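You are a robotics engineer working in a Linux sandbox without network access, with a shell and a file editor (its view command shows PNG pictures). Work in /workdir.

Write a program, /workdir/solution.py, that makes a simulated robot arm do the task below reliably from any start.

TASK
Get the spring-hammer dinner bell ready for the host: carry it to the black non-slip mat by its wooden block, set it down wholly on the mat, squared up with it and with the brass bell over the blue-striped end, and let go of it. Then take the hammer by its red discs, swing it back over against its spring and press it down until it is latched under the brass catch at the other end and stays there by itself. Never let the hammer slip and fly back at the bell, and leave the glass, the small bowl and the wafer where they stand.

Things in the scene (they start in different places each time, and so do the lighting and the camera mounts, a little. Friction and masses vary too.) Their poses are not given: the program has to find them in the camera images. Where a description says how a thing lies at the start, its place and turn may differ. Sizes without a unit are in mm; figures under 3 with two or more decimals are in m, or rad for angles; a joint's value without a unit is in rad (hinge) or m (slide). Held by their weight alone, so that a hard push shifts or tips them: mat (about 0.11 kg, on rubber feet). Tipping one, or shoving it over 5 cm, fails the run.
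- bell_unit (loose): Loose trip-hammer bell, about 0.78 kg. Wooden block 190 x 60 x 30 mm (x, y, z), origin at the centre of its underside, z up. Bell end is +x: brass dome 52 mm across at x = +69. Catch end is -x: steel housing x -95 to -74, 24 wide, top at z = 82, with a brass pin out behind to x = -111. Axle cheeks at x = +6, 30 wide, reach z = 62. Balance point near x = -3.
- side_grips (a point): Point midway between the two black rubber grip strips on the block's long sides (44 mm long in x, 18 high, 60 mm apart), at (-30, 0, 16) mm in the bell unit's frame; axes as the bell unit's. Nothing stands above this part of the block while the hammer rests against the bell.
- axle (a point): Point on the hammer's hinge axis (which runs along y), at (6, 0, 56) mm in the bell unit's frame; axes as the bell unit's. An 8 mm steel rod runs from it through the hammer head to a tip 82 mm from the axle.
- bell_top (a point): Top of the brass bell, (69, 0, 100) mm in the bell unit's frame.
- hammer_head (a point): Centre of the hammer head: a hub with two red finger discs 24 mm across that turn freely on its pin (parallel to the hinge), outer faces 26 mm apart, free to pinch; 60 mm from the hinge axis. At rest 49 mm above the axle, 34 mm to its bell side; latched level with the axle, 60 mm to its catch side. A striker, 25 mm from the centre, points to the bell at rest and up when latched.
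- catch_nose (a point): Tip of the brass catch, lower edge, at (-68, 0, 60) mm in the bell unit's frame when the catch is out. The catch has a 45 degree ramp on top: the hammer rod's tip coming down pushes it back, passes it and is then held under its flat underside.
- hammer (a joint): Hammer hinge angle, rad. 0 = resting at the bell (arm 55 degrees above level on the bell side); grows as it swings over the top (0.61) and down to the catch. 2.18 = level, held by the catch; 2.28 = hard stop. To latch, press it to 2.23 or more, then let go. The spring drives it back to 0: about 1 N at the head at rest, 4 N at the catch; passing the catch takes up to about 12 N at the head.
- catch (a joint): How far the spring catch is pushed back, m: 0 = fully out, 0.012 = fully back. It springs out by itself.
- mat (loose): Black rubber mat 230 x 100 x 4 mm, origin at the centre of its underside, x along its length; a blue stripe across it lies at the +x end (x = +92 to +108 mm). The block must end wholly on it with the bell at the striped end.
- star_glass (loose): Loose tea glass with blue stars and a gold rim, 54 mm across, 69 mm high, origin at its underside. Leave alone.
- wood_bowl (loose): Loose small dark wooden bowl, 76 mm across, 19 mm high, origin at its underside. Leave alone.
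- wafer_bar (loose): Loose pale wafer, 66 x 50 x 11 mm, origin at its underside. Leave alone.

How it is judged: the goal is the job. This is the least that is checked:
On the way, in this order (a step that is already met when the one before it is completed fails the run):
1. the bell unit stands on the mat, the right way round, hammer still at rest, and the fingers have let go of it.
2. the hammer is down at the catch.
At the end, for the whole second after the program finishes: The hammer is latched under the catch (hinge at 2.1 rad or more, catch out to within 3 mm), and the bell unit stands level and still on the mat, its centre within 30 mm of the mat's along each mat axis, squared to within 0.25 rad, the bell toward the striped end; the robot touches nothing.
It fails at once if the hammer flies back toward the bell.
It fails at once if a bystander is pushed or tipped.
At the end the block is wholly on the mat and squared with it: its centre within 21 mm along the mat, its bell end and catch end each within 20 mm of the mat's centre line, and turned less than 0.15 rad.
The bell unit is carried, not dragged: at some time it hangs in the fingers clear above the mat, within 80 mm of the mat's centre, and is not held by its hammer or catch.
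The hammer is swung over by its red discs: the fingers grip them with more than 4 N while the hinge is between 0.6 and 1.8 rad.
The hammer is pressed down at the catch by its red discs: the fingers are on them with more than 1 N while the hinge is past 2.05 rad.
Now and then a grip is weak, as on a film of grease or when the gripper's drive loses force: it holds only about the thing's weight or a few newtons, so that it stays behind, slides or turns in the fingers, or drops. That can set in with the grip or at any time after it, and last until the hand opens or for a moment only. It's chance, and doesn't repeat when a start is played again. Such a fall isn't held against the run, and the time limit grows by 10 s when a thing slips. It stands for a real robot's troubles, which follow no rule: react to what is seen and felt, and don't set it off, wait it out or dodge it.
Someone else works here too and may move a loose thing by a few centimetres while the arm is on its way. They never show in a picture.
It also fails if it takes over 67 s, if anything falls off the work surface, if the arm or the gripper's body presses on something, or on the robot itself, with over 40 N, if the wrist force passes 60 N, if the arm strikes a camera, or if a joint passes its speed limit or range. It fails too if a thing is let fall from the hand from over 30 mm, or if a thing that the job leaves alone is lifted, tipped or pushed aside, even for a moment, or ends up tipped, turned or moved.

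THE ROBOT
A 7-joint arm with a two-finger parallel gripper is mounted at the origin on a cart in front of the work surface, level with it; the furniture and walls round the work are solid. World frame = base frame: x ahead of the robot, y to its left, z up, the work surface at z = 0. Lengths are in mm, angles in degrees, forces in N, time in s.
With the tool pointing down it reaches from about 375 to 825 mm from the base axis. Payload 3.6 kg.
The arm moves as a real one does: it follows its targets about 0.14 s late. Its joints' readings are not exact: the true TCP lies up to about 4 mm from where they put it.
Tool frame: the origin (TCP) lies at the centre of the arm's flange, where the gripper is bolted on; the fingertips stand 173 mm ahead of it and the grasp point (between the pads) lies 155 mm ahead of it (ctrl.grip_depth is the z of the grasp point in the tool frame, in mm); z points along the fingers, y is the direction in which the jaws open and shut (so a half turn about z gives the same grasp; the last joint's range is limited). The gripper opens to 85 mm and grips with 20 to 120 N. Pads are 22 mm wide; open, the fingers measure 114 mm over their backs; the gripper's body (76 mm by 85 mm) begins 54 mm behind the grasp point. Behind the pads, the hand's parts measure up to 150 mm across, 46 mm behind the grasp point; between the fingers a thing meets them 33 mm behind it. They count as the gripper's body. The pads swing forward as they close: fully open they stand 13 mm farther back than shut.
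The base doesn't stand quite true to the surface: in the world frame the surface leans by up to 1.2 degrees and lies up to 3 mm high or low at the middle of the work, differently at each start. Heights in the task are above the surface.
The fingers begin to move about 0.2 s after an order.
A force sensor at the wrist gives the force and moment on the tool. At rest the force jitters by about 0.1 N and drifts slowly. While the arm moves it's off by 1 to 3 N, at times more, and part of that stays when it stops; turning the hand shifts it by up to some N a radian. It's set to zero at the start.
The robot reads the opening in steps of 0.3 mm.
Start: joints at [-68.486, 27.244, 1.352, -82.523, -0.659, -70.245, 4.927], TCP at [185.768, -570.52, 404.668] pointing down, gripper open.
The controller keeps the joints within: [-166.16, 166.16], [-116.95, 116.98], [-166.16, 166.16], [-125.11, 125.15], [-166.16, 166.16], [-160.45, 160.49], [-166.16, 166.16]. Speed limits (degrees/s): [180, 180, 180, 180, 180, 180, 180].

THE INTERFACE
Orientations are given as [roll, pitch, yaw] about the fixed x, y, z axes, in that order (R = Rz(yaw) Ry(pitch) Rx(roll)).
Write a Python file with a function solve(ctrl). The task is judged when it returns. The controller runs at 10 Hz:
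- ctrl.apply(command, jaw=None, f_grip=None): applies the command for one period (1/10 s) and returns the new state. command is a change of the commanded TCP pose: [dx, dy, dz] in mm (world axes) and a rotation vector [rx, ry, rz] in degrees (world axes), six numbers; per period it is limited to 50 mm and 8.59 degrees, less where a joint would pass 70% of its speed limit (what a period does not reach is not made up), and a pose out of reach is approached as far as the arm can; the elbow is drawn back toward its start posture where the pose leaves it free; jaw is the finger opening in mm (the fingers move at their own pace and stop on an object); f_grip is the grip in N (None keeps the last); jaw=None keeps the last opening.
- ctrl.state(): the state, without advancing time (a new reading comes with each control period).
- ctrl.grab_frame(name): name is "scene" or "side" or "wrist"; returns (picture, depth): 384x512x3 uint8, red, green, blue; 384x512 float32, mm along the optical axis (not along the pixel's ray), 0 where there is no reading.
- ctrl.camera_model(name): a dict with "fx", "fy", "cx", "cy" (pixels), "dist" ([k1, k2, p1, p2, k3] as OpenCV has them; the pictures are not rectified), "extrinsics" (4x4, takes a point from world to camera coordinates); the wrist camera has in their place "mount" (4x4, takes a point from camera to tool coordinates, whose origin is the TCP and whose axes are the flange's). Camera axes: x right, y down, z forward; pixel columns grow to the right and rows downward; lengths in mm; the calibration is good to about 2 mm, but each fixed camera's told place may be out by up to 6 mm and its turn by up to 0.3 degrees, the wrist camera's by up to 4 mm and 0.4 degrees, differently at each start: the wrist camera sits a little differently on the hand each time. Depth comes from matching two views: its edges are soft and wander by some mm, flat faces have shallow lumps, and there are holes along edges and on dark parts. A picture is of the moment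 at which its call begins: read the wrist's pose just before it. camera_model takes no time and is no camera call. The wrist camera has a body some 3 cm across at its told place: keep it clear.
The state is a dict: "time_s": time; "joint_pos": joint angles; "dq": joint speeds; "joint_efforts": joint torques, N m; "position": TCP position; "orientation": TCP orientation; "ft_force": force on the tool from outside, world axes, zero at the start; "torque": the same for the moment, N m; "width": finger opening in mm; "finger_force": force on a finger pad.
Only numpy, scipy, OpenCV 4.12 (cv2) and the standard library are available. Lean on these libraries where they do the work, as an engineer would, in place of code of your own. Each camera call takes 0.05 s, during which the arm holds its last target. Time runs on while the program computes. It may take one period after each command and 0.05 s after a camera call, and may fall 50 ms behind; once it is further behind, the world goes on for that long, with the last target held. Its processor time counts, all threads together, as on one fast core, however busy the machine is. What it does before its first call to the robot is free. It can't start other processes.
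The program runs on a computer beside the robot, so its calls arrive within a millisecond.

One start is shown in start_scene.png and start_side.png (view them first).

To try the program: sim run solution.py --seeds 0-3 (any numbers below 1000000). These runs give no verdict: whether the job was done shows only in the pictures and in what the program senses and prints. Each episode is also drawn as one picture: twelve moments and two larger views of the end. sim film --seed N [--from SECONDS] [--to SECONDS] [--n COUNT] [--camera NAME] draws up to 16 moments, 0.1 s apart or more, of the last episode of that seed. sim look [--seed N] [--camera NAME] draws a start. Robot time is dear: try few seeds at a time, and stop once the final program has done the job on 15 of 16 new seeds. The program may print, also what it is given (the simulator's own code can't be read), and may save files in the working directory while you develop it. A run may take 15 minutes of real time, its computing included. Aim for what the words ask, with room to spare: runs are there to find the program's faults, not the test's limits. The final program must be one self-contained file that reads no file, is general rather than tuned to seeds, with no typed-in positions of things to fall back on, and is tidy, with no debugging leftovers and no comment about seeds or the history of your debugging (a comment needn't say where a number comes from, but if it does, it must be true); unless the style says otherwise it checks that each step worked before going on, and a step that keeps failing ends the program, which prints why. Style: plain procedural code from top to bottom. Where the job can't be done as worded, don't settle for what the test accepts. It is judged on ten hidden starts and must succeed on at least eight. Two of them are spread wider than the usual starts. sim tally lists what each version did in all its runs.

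View /workdir/start_scene.png

View /workdir/start_side.png

```bash
cd /workdir; ls -la; sim --help; sim run --help; sim look --help; sim film --help; nproc; python3 -c "import cv2,scipy,numpy;print(cv2.__version__,scipy.__version__,numpy.__version__)"
```

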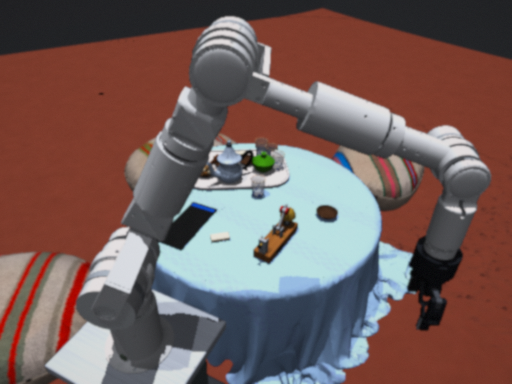

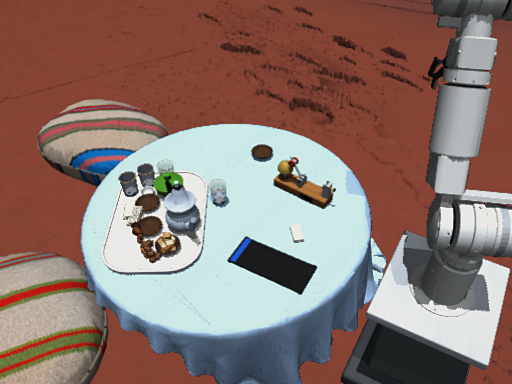

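```text
total 540
drwxr-xr-x  3 agent agent   4096 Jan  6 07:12 .
drwxr-xr-x 23 root  root    4096 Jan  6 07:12 ..
drwxr-xr-x  2 agent agent   4096 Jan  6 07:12 pics
-rw-r--r--  1 agent agent 262028 Jan  1  1970 start_scene.png
-rw-r--r--  1 agent agent 277252 Jan  1  1970 start_side.png
usage: sim [-h] {run,look,film,tally} ...

positional arguments:
  {run,look,film,tally}

options:
  -h, --help            show this help message and exit
usage: sim run [-h] [--seeds SEEDS] [--film] program

positional arguments:
  program

options:
  -h, --help     show this help message and exit
  --seeds SEEDS
  --film
usage: sim look [-h] [--seed SEED] [--camera CAMERA]

options:
  -h, --help       show this help message and exit
  --seed SEED
  --camera CAMERA
usage: sim film [-h] [--seed SEED] [--from START] [--to STOP] [--n N]
                [--camera CAMERA]

options:
  -h, --help       show this help message and exit
  --seed SEED
  --from START
  --to STOP
  --n N
  --camera CAMERA
4
4.12.0 1.16.1 2.3.5
```

```bash
cd /workdir; for s in 1 2 3 4 5 6; do sim look --seed $s --camera side; done; sim look --seed 1 --camera wrist; ls pics
mkdir -p data
cat > cap.py <<'E'
import numpy as np, pickle, time
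def solve(ctrl):
    s=ctrl.state(); print(s, ctrl.grip_depth, dir(ctrl))
    d={'s':s}
    for n in ('scene','side','wrist'):
        d[n]=ctrl.grab_frame(n); d[n+'_m']=ctrl.camera_model(n); print(d[n+'_m'])
    pickle.dump(d,open('data/c_%d.pkl'%(time.time()*1000),'wb'))
E
sim run cap.py --seeds 0-1; ls data
```

```text
picture: /workdir/pics/look_1.png
picture: /workdir/pics/look_2.png
picture: /workdir/pics/look_3.png
picture: /workdir/pics/look_4.png
picture: /workdir/pics/look_5.png
picture: /workdir/pics/look_6.png
picture: /workdir/pics/look_7.png
look_1.png
look_2.png
look_3.png
look_4.png
look_5.png
look_6.png
look_7.png
seed 0: ran (1.45 s)
  peaks (forces smoothed over 0.04 s; joint_speed as a share of its limit): {'wrist_N': 0.16, 'joint_speed': 0.0}
  printed:
    {'time_s': 0.0, 'joint_pos': array([-68.27265778,  27.45707726,   1.51626472, -82.53012374,
            -0.47141416, -70.37066989,   4.92564985]), 'dq': array([-0.33116239, -0.08527248, -0.19388245,  0.02156814,  0.06271553,
            0.32310913,  0.01267441]), 'joint_efforts': array([ -0.24925364, -36.29620283,  -2.22793525,  19.04819467,
            -1.2098469 ,   0.14882376,   0.06119765]), 'position': array([ 189.67152749, -569.57419547,  402.08607541]), 'orientation': array([-179.77468214,    0.36892031,  -71.66678938]), 'ft_force': array([0., 0., 0.]), 'torque': array([-0.00145594, -0.00094176, -0.00218997]), 'finger_force': 0.0, 'width': 85.492} 154.70000000000002 ['Unreachable', '__class__', '__delattr__', '__dict__', '__dir__', '__doc__', '__eq__', '__format__', '__ge__', '__getattribute__', '__getstate__', '__gt__', '__hash__', '__init__', '__init_subclass__', '__le__', '__lt__', '__module__', '__ne__', '__new__', '__reduce__', '__reduce_ex__', '__repr__', '__setattr__', '__sizeof__', '__str__', '__subclasshook__', '__weakref__', 'apply', 'camera_model', 'grab_frame', 'grip_depth', 'state']
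    {'fx': 404.0570318366849, 'fy': 404.0570318366849, 'cx': 250.6376378034475, 'cy': 193.31611953294427, 'dist': array([0.00043631, 0.        , 0.        , 0.        , 0.        ]), 'extrinsics': array([[ 4.45977317e-01, -8.94259584e-01, -3.74703780e-02,
            -2.68705365e+02],
           [-5.36667322e-01, -2.33668944e-01, -8.10794061e-01,
             3.59379052e+02],
           [ 7.16304697e-01,  3.81704887e-01, -5.84130945e-01,
             1.00291505e+03],
           [ 0.00000000e+00,  0.00000000e+00,  0.00000000e+00,
             1.00000000e+00]])}
    {'fx': 457.2172142495207, 'fy': 457.2172142495207, 'cx': 259.93647405589206, 'cy': 196.63057077790293, 'dist': array([-0.04412225,  0.        ,  0.        ,  0.        ,  0.        ]), 'extrinsics': array([[-8.59156108e-01, -5.11454982e-01, -1.62660036e-02,
             4.63176933e+02],
           [-3.35956470e-01,  5.87755768e-01, -7.35986690e-01,
             2.69636206e+02],
           [ 3.85984497e-01, -6.26862791e-01, -6.76800568e-01,
             1.15853151e+03],
           [ 0.00000000e+00,  0.00000000e+00,  0.00000000e+00,
             1.00000000e+00]])}
    {'fx': 366.8631821683528, 'fy': 366.8631821683528, 'cx': 260.5206448685506, 'cy': 190.85254507433078, 'dist': array([-0.07864816,  0.        ,  0.        ,  0.        ,  0.        ]), 'mount': array([[ 8.01077993e-04, -9.60053124e-01, -2.79816649e-01,
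             7.22088843e+01],
           [ 9.99999662e-01,  7.17510718e-04,  4.01081621e-04,
             1.00644281e+01],
           [-1.84288218e-04, -2.79816876e-01,  9.60053375e-01,
             3.02338938e+01],
           [ 0.00000000e+00,  0.00000000e+00,  0.00000000e+00,
             1.00000000e+00]])}
seed 1: ran (1.45 s)
  peaks (forces smoothed over 0.04 s; joint_speed as a share of its limit): {'wrist_N': 0.21, 'joint_speed': 0.0}
  printed:
    {'time_s': 0.0, 'joint_pos': array([-68.70746567,  27.45725174,   1.51604618, -82.53043126,
            -0.46777492, -70.28541933,   4.82838711]), 'dq': array([-0.0283802 , -0.0126592 ,  0.31717519,  0.19427737,  0.16187131,
            0.11508127,  0.07839408]), 'joint_efforts': array([  0.42307695, -36.40369958,  -2.24496146,  19.0951329 ,
            -1.15162158,   0.12444219,   0.06014038]), 'position': array([ 185.43148061, -571.18832256,  402.07801023]), 'orientation': array([-179.7636449 ,    0.2843539 ,  -72.00609089]), 'ft_force': array([0., 0., 0.]), 'torque': array([ 0.00216108, -0.00494446,  0.00146287]), 'finger_force': 0.0, 'width': 85.492} 154.70000000000002 ['Unreachable', '__class__', '__delattr__', '__dict__', '__dir__', '__doc__', '__eq__', '__format__', '__ge__', '__getattribute__', '__getstate__', '__gt__', '__hash__', '__init__', '__init_subclass__', '__le__', '__lt__', '__module__', '__ne__', '__new__', '__reduce__', '__reduce_ex__', '__repr__', '__setattr__', '__sizeof__', '__str__', '__subclasshook__', '__weakref__', 'apply', 'camera_model', 'grab_frame', 'grip_depth', 'state']
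    {'fx': 404.0570318366849, 'fy': 404.0570318366849, 'cx': 250.6376378034475, 'cy': 193.31611953294427, 'dist': array([0.00043631, 0.        , 0.        , 0.        , 0.        ]), 'extrinsics': array([[ 4.60777304e-01, -8.87448835e-01, -1.09014170e-02,
            -2.70103478e+02],
           [-5.31884956e-01, -2.66288384e-01, -8.03858750e-01,
             3.78955912e+02],
           [ 7.10480591e-01,  3.76198167e-01, -5.94720329e-01,
             9.87010462e+02],
           [ 0.00000000e+00,  0.00000000e+00,  0.00000000e+00,
             1.00000000e+00]])}
    {'fx': 457.2172142495207, 'fy': 457.2172142495207, 'cx': 259.93647405589206, 'cy': 196.63057077790293, 'dist': array([-0.04412225,  0.        ,  0.        ,  0.        ,  0.        ]), 'extrinsics': array([[-8.68842909e-01, -4.94987823e-01,  9.95263256e-03,
             4.62076851e+02],
           [-3.46588282e-01,  5.93758931e-01, -7.26172772e-01,
             2.70468078e+02],
           [ 3.53537215e-01, -6.34379529e-01, -6.87440216e-01,
             1.18791177e+03],
           [ 0.00000000e+00,  0.00000000e+00,  0.00000000e+00,
             1.00000000e+00]])}
    {'fx': 366.8631821683528, 'fy': 366.8631821683528, 'cx': 260.5206448685506, 'cy': 190.85254507433078, 'dist': array([-0.07864816,  0.        ,  0.        ,  0.        ,  0.        ]), 'mount': array([[ 8.01077993e-04, -9.60053124e-01, -2.79816649e-01,
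             7.22085573e+01],
           [ 9.99999662e-01,  7.17510718e-04,  4.01081621e-04,
             1.00668339e+01],
           [-1.84288218e-04, -2.79816876e-01,  9.60053375e-01,
             3.02362961e+01],
           [ 0.00000000e+00,  0.00000000e+00,  0.00000000e+00,
             1.00000000e+00]])}
2 run
c_1799219624830.pkl
c_1799219626507.pkl
```

```bash
cd /workdir; for s in 7 8 9 10 11 12; do sim look --seed $s --camera side; done; python3 -c "
import cv2,numpy as np
ims=[cv2.imread(f'pics/look_{i}.png') for i in [1,2,3,4,5,6,8,9,10,11,12,13]]
print(ims[0].shape)
cv2.imwrite('m.png',np.vstack([np.hstack(ims[i:i+3]) for i in (0,3,6,9)]))
"
```

View /workdir/m.png

View /workdir/pics/look_7.png

```text
picture: /workdir/pics/look_8.png
picture: /workdir/pics/look_9.png
picture: /workdir/pics/look_10.png
picture: /workdir/pics/look_11.png
picture: /workdir/pics/look_12.png
picture: /workdir/pics/look_13.png
(384, 512, 3)
```

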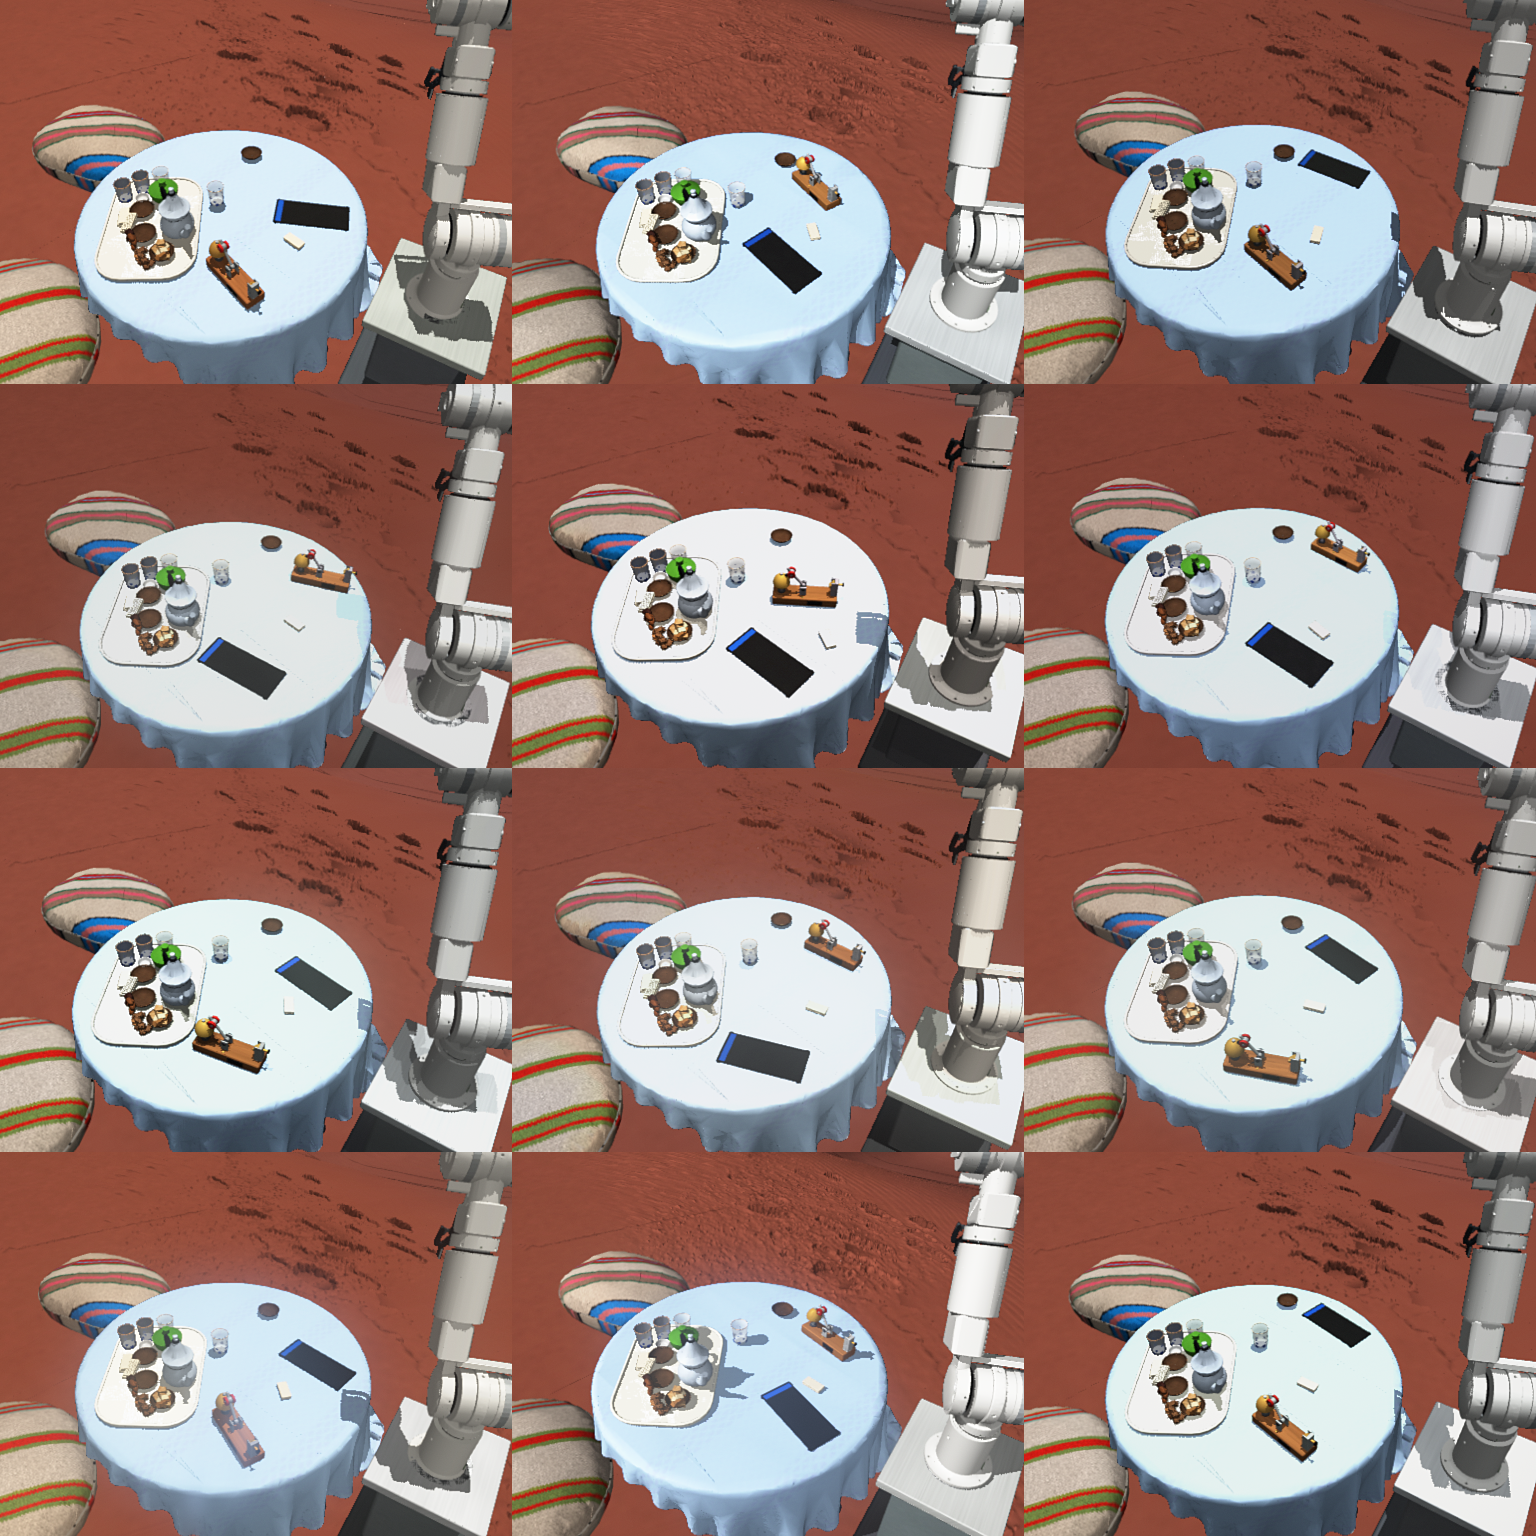

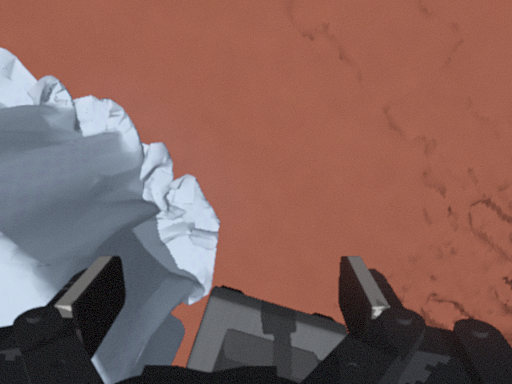

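```bash
cd /workdir; cat > util.py <<'E'
import numpy as np, cv2
from scipy.spatial.transform import Rotation as Rot
def cloud(depth,m,T):
    K=np.array([[m['fx'],0,m['cx']],[0,m['fy'],m['cy']],[0,0,1]])
    u,v=np.meshgrid(np.arange(512.),np.arange(384.))
    r=cv2.undistortPoints(np.stack([u,v],-1).reshape(-1,1,2),K,np.array(m['dist'])).reshape(384,512,2)
    p=np.dstack([r*depth[...,None],depth])
    return p@T[:3,:3].T+T[:3,3]
def top(img,P,ok,x0=200,x1=1000,y0=-450,y1=450,res=1.5,r=2):
    H,W=int((x1-x0)/res),int((y1-y0)/res)
    o=np.zeros((H,W,3),np.uint8); h=np.zeros((H,W),np.uint8)
    p=P[ok];c=img[ok];k=(p[:,2]>-30)&(p[:,2]<220);p=p[k];c=c[k]
    i=np.argsort(p[:,2]);p=p[i];c=c[i]
    for q,cc in zip(p,c):
        a=(int((y1-q[1])/res),int((x1-q[0])/res))
        cv2.circle(o,a,r,tuple(int(t) for t in cc[::-1]),-1); cv2.circle(h,a,r,int(np.clip((q[2]+10)*2,0,255)),-1)
    return np.hstack([o,cv2.applyColorMap(h,cv2.COLORMAP_JET)])
E
python3 -c "
from util import *
import pickle,glob
o=[]
for f in sorted(glob.glob('data/c_*')):
    d=pickle.load(open(f,'rb'))
    T=np.linalg.inv(d['side_m']['extrinsics']);print(T[:3,3],np.linalg.inv(d['scene_m']['extrinsics'])[:3,3])
    P=cloud(d['side'][1],d['side_m'],T)
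    o.append(top(d['side'][0],P,d['side'][1]>0))
cv2.imwrite('m.png',np.vstack(o))
"
```

View /workdir/m.png

```text
[  75.24224348  821.71648546 1008.42599471] [-375.23327512 -510.10298652  888.67770144]
[ 41.3521154  804.65421375 990.07748382] [-405.68927165 -539.13420124  867.14762627]
```

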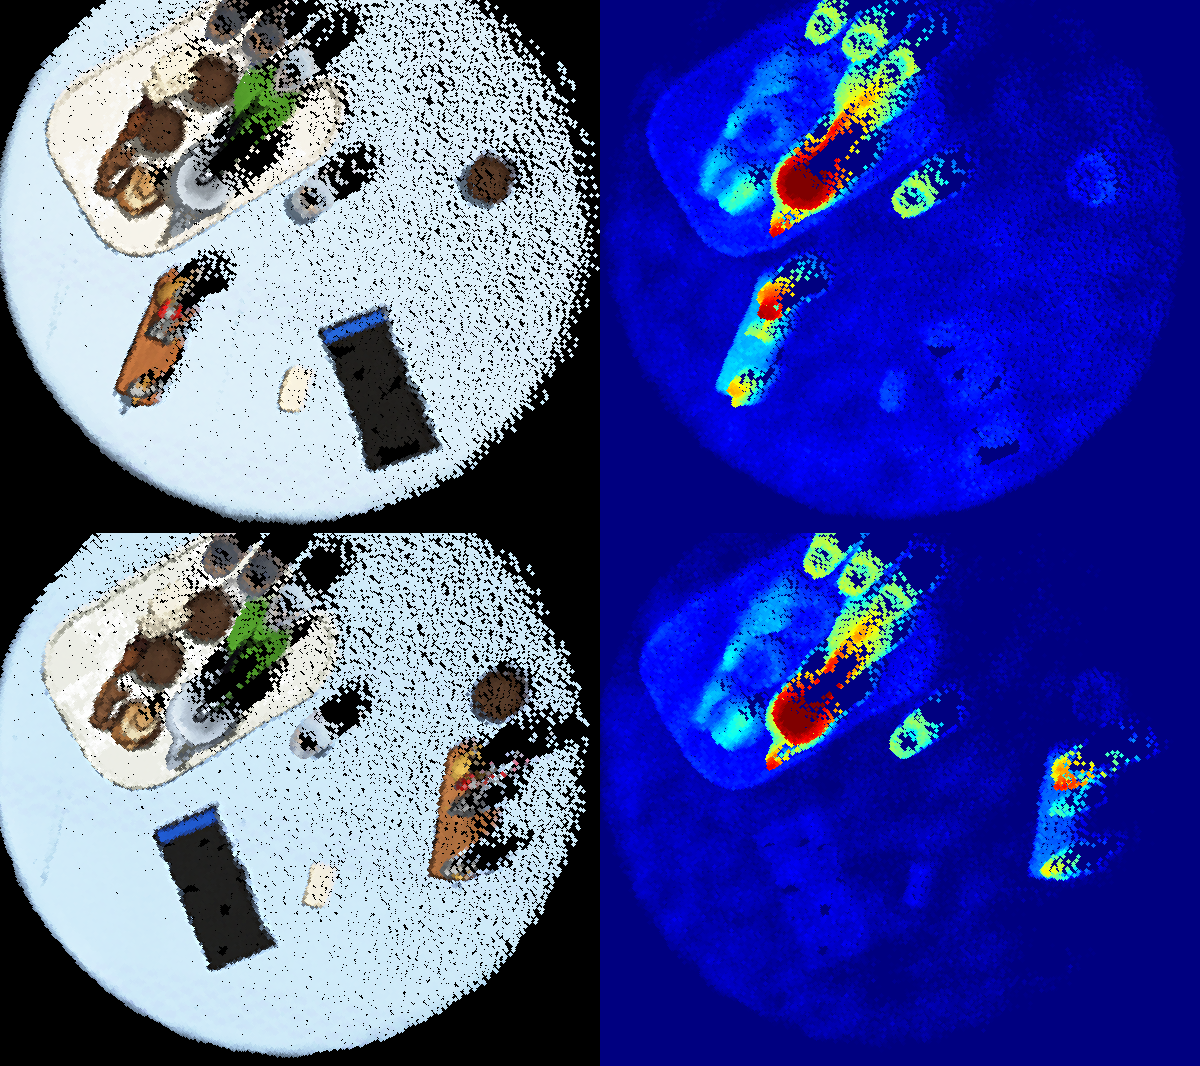

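```bash
cd /workdir; cat > t1.py <<'E'
from util import *
import pickle,glob
o=[]
ims=[cv2.imread(f'pics/look_{i}.png') for i in [1,2,3,4,5,6,8,9,10,11,12,13]]
for im in ims:
    im=im[110:340,170:400]
    hsv=cv2.cvtColor(im,cv2.COLOR_BGR2HSV)
    b,g,r=[im[...,i].astype(float) for i in range(3)]
    w=(r-b>30)&(r>g)
    print(np.percentile(hsv[w][:,0],[10,50,90]), np.median(im[90:110,70:90].reshape(-1,3),0), np.percentile(im.max(2),2))
    o.append(cv2.resize(im,None,fx=2,fy=2,interpolation=cv2.INTER_CUBIC))
cv2.imwrite('m.png',np.vstack([np.hstack(o[i:i+4]) for i in (0,4,8)]))
E
python3 t1.py
cat > cap.py <<'E'
import numpy as np, pickle, time, cv2
from scipy.spatial.transform import Rotation as Rot
def cloud(depth,m,T):
    K=np.array([[m['fx'],0,m['cx']],[0,m['fy'],m['cy']],[0,0,1]])
    u,v=np.meshgrid(np.arange(512.),np.arange(384.))
    r=cv2.undistortPoints(np.stack([u,v],-1).reshape(-1,1,2),K,np.array(m['dist'])).reshape(384,512,2)
    p=np.dstack([r*depth[...,None],depth])
    return p@T[:3,:3].T+T[:3,3]
def solve(ctrl):
    s=ctrl.state()
    d={'s':s,'w':[],'log':[]}
    for n in ('scene','side','wrist'):
        d[n]=ctrl.grab_frame(n); d[n+'_m']=ctrl.camera_model(n)
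    im,dp=d['side']; P=cloud(dp,d['side_m'],np.linalg.inv(d['side_m']['extrinsics']))
    f=im.astype(float); ok=(dp>0)&(P[...,2]>-15)&(P[...,2]<140)&(P[...,0]>250)&(P[...,0]<680)
    def big(m):
        n,l,st,_=cv2.connectedComponentsWithStats(cv2.morphologyEx(m.astype(np.uint8),cv2.MORPH_CLOSE,np.ones((5,5))));return (l==1+np.argmax(st[1:,4]))&m
    res=[]
    for m in (big(ok&(f[...,0]-f[...,2]>30)&(P[...,2]>8)),big(ok&(f.max(2)<110)&(P[...,2]<15))):
        q=P[m&(P[...,2]<40)][:,:2];c=q.mean(0);a=np.linalg.svd(q-c,full_matrices=False)[2][0];a*=np.sign(a[0]);res.append((c,np.degrees(np.arctan2(a[1],a[0]))))
    print(res)
    def move(p,yaw,T,jaw=None):
        s=ctrl.state();dp=np.array(p)-s['position'];dr=(Rot.from_euler('xyz',[180,0,yaw],degrees=True)*Rot.from_euler('xyz',s['orientation'],degrees=True).inv()).as_rotvec(degrees=True)
        n=int(T*10);t=np.linspace(0,1,n+1);w=np.diff(3*t*t-2*t**3)
        for k in list(w)+[0]*6:
            s=ctrl.apply(np.r_[dp*k,dr*k],jaw=jaw);d['log'].append((s,np.r_[dp*k,dr*k]))
        print(np.round(s['position']-p,2),s['orientation'].round(2),yaw,s['joint_pos'].round(),s['ft_force'].round(2))
        s=ctrl.state();d['w'].append((s,ctrl.grab_frame('wrist')))
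    c,y=res[1];move([*c,400],y,3)
    c,y=res[0];move([*c,400],y,2)
    a=np.array([np.cos(np.radians(y)),np.sin(np.radians(y))])
    move([*(c-20*a),320],y,1)
    move([*(c-20*a),320],y,.5,jaw=0)
    move([*(c+30*a),330],y,1,jaw=50)
    pickle.dump(d,open('data/d_%d.pkl'%(time.time()*1000),'wb'))
E
sim run cap.py --seeds 9-11
```

View /workdir/m.png

```text
[ 6.  6. 11.] [249. 239. 221.] 33.0
[ 5.  6. 10.] [249. 236. 209.] 27.0
[ 5.  6. 12.] [245. 229. 201.] 31.0
[5. 5. 6.] [230. 231. 226.] 54.0
[ 5.  5. 12.] [241. 239. 238.] 31.0
[ 5.  5. 11.] [230. 229. 220.] 30.0
[ 5.  6. 11.] [243. 244. 232.] 67.0
[4. 5. 6.] [244. 240. 234.] 65.0
[ 5.  5. 13.] [238. 239. 228.] 63.0
[3. 5. 6.] [247. 235. 214.] 85.0
[3. 5. 6.] [247. 232. 205.] 85.0
[ 5.  6. 12.] [240. 242. 227.] 28.0
seed 9: ran (12.2 s)
  peaks (forces smoothed over 0.04 s; joint_speed as a share of its limit): {'wrist_N': 1.29, 'joint_speed': 0.19}; upsets: ['bell_unit was moved 22 mm at 7.1 s']
  printed:
    [(array([451.89454454, 274.9235764 ]), np.float64(23.846528055317673)), (array([ 484.34374571, -205.4873752 ]), np.float64(-11.36311807662884))]
    [-0.02 -1.74  3.7 ] [179.92  -0.34 -11.63] -11.36311807662884 [-26.  18.  10. -97.  -3. -65.  -3.] [-0.49 -0.23 -0.52]
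    [ 1.36 -2.25  0.01] [179.89   0.18  23.57] 23.846528055317673 [ 24.  18.  15. -97.  -5. -66.  17.] [-0.37 -0.01 -0.49]
    [-1.78  1.86 -0.85] [-179.96   -0.     24.14] 23.846528055317673 [  32.   22.    7. -105.   -3.  -53.   16.] [ 0.21  0.06 -0.41]
    [0.64 0.47 0.66] [-1.7997e+02 -1.1000e-01  2.3840e+01] 23.846528055317673 [  34.   22.    3. -104.   -2.  -53.   14.] [-0.16  0.35 -0.3 ]
    [ 0.18 -0.32  0.03] [179.99   0.    23.82] 23.846528055317673 [ 34.  27.   2. -96.  -1. -58.  13.] [-0.28  0.04 -0.01]
seed 10: ran (12.26 s, 0.06 s of it while the program computed)
  peaks (forces smoothed over 0.04 s; joint_speed as a share of its limit): {'wrist_N': 1.73, 'joint_speed': 0.33}
  printed:
    [(array([458.39429154, 249.14269521]), np.float64(-38.315112067619275)), (array([ 412.50500104, -128.17238513]), np.float64(-9.797266192537686))]
    [ 0.68 -0.59  3.82] [179.76  -0.57  -9.76] -9.797266192537686 [ -20.    8.    9. -110.   -2.  -62.    0.] [ 0.21 -0.17 -0.15]
    [ 0.13 -0.02  0.04] [-1.7996e+02 -3.0000e-02 -3.8350e+01] -38.315112067619275 [ 26.  18.  10. -98.  -3. -65.  75.] [-0.02 -0.14 -0.02]
    [-1.13 -0.65 -1.04] [ 1.7979e+02  7.0000e-02 -3.8290e+01] -38.315112067619275 [  32.   22.    4. -104.   -2.  -54.   76.] [-0.53 -0.16 -0.02]
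    [0.9  0.67 0.84] [-1.7981e+02 -5.0000e-02 -3.8310e+01] -38.315112067619275 [  34.   23.    2. -103.   -1.  -54.   75.] [-0.12 -0.34  0.02]
    [ 0.22 -0.62  0.01] [ 1.7997e+02  1.0000e-02 -3.8380e+01] -38.315112067619275 [ 31.  25.  -0. -99.   0. -56.  69.] [ 0.07  0.04 -0.01]
seed 11: ran (12.25 s, 0.05 s of it while the program computed)
  peaks (forces smoothed over 0.04 s; joint_speed as a share of its limit): {'wrist_N': 1.37, 'joint_speed': 0.21}
  printed:
    [(array([ 499.60807419, -200.03550658]), np.float64(-15.499660822087167)), (array([404.82853961,  99.463454  ]), np.float64(-20.876750269126127))]
    [-3.47 -4.3   2.62] [ 1.7964e+02 -1.7000e-01 -2.1740e+01] -20.876750269126127 [   5.    5.   17. -114.   -2.  -62.   44.] [ 0.24 -0.71 -0.4 ]
    [-0.74  2.41  0.01] [-179.9     0.    -15.18] -15.499660822087167 [-16.  21.  -0. -93.   0. -66.  -2.] [-0.18  0.08  0.34]
    [ 0.27  0.77 -0.04] [180.     0.   -15.42] -15.499660822087167 [ -15.   24.   -2. -102.    1.  -54.   -2.] [ 0.2  -0.06  0.36]
    [-0.35  0.1  -0.39] [-1.80e+02  5.00e-02 -1.55e+01] -15.499660822087167 [ -15.   24.   -2. -102.    1.  -54.   -3.] [-0.02 -0.36  0.14]
    [ 0.28 -0.08  0.33] [ 1.80e+02 -3.00e-02 -1.55e+01] -15.499660822087167 [-16.  28.  -1. -93.   1. -59.  -2.] [-0.01  0.08 -0.17]
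seed 9 drawn, picture: /workdir/pics/film_5_9.png
seed 10 drawn, picture: /workdir/pics/film_5_10.png
seed 11 drawn, picture: /workdir/pics/film_5_11.png
3 run
```

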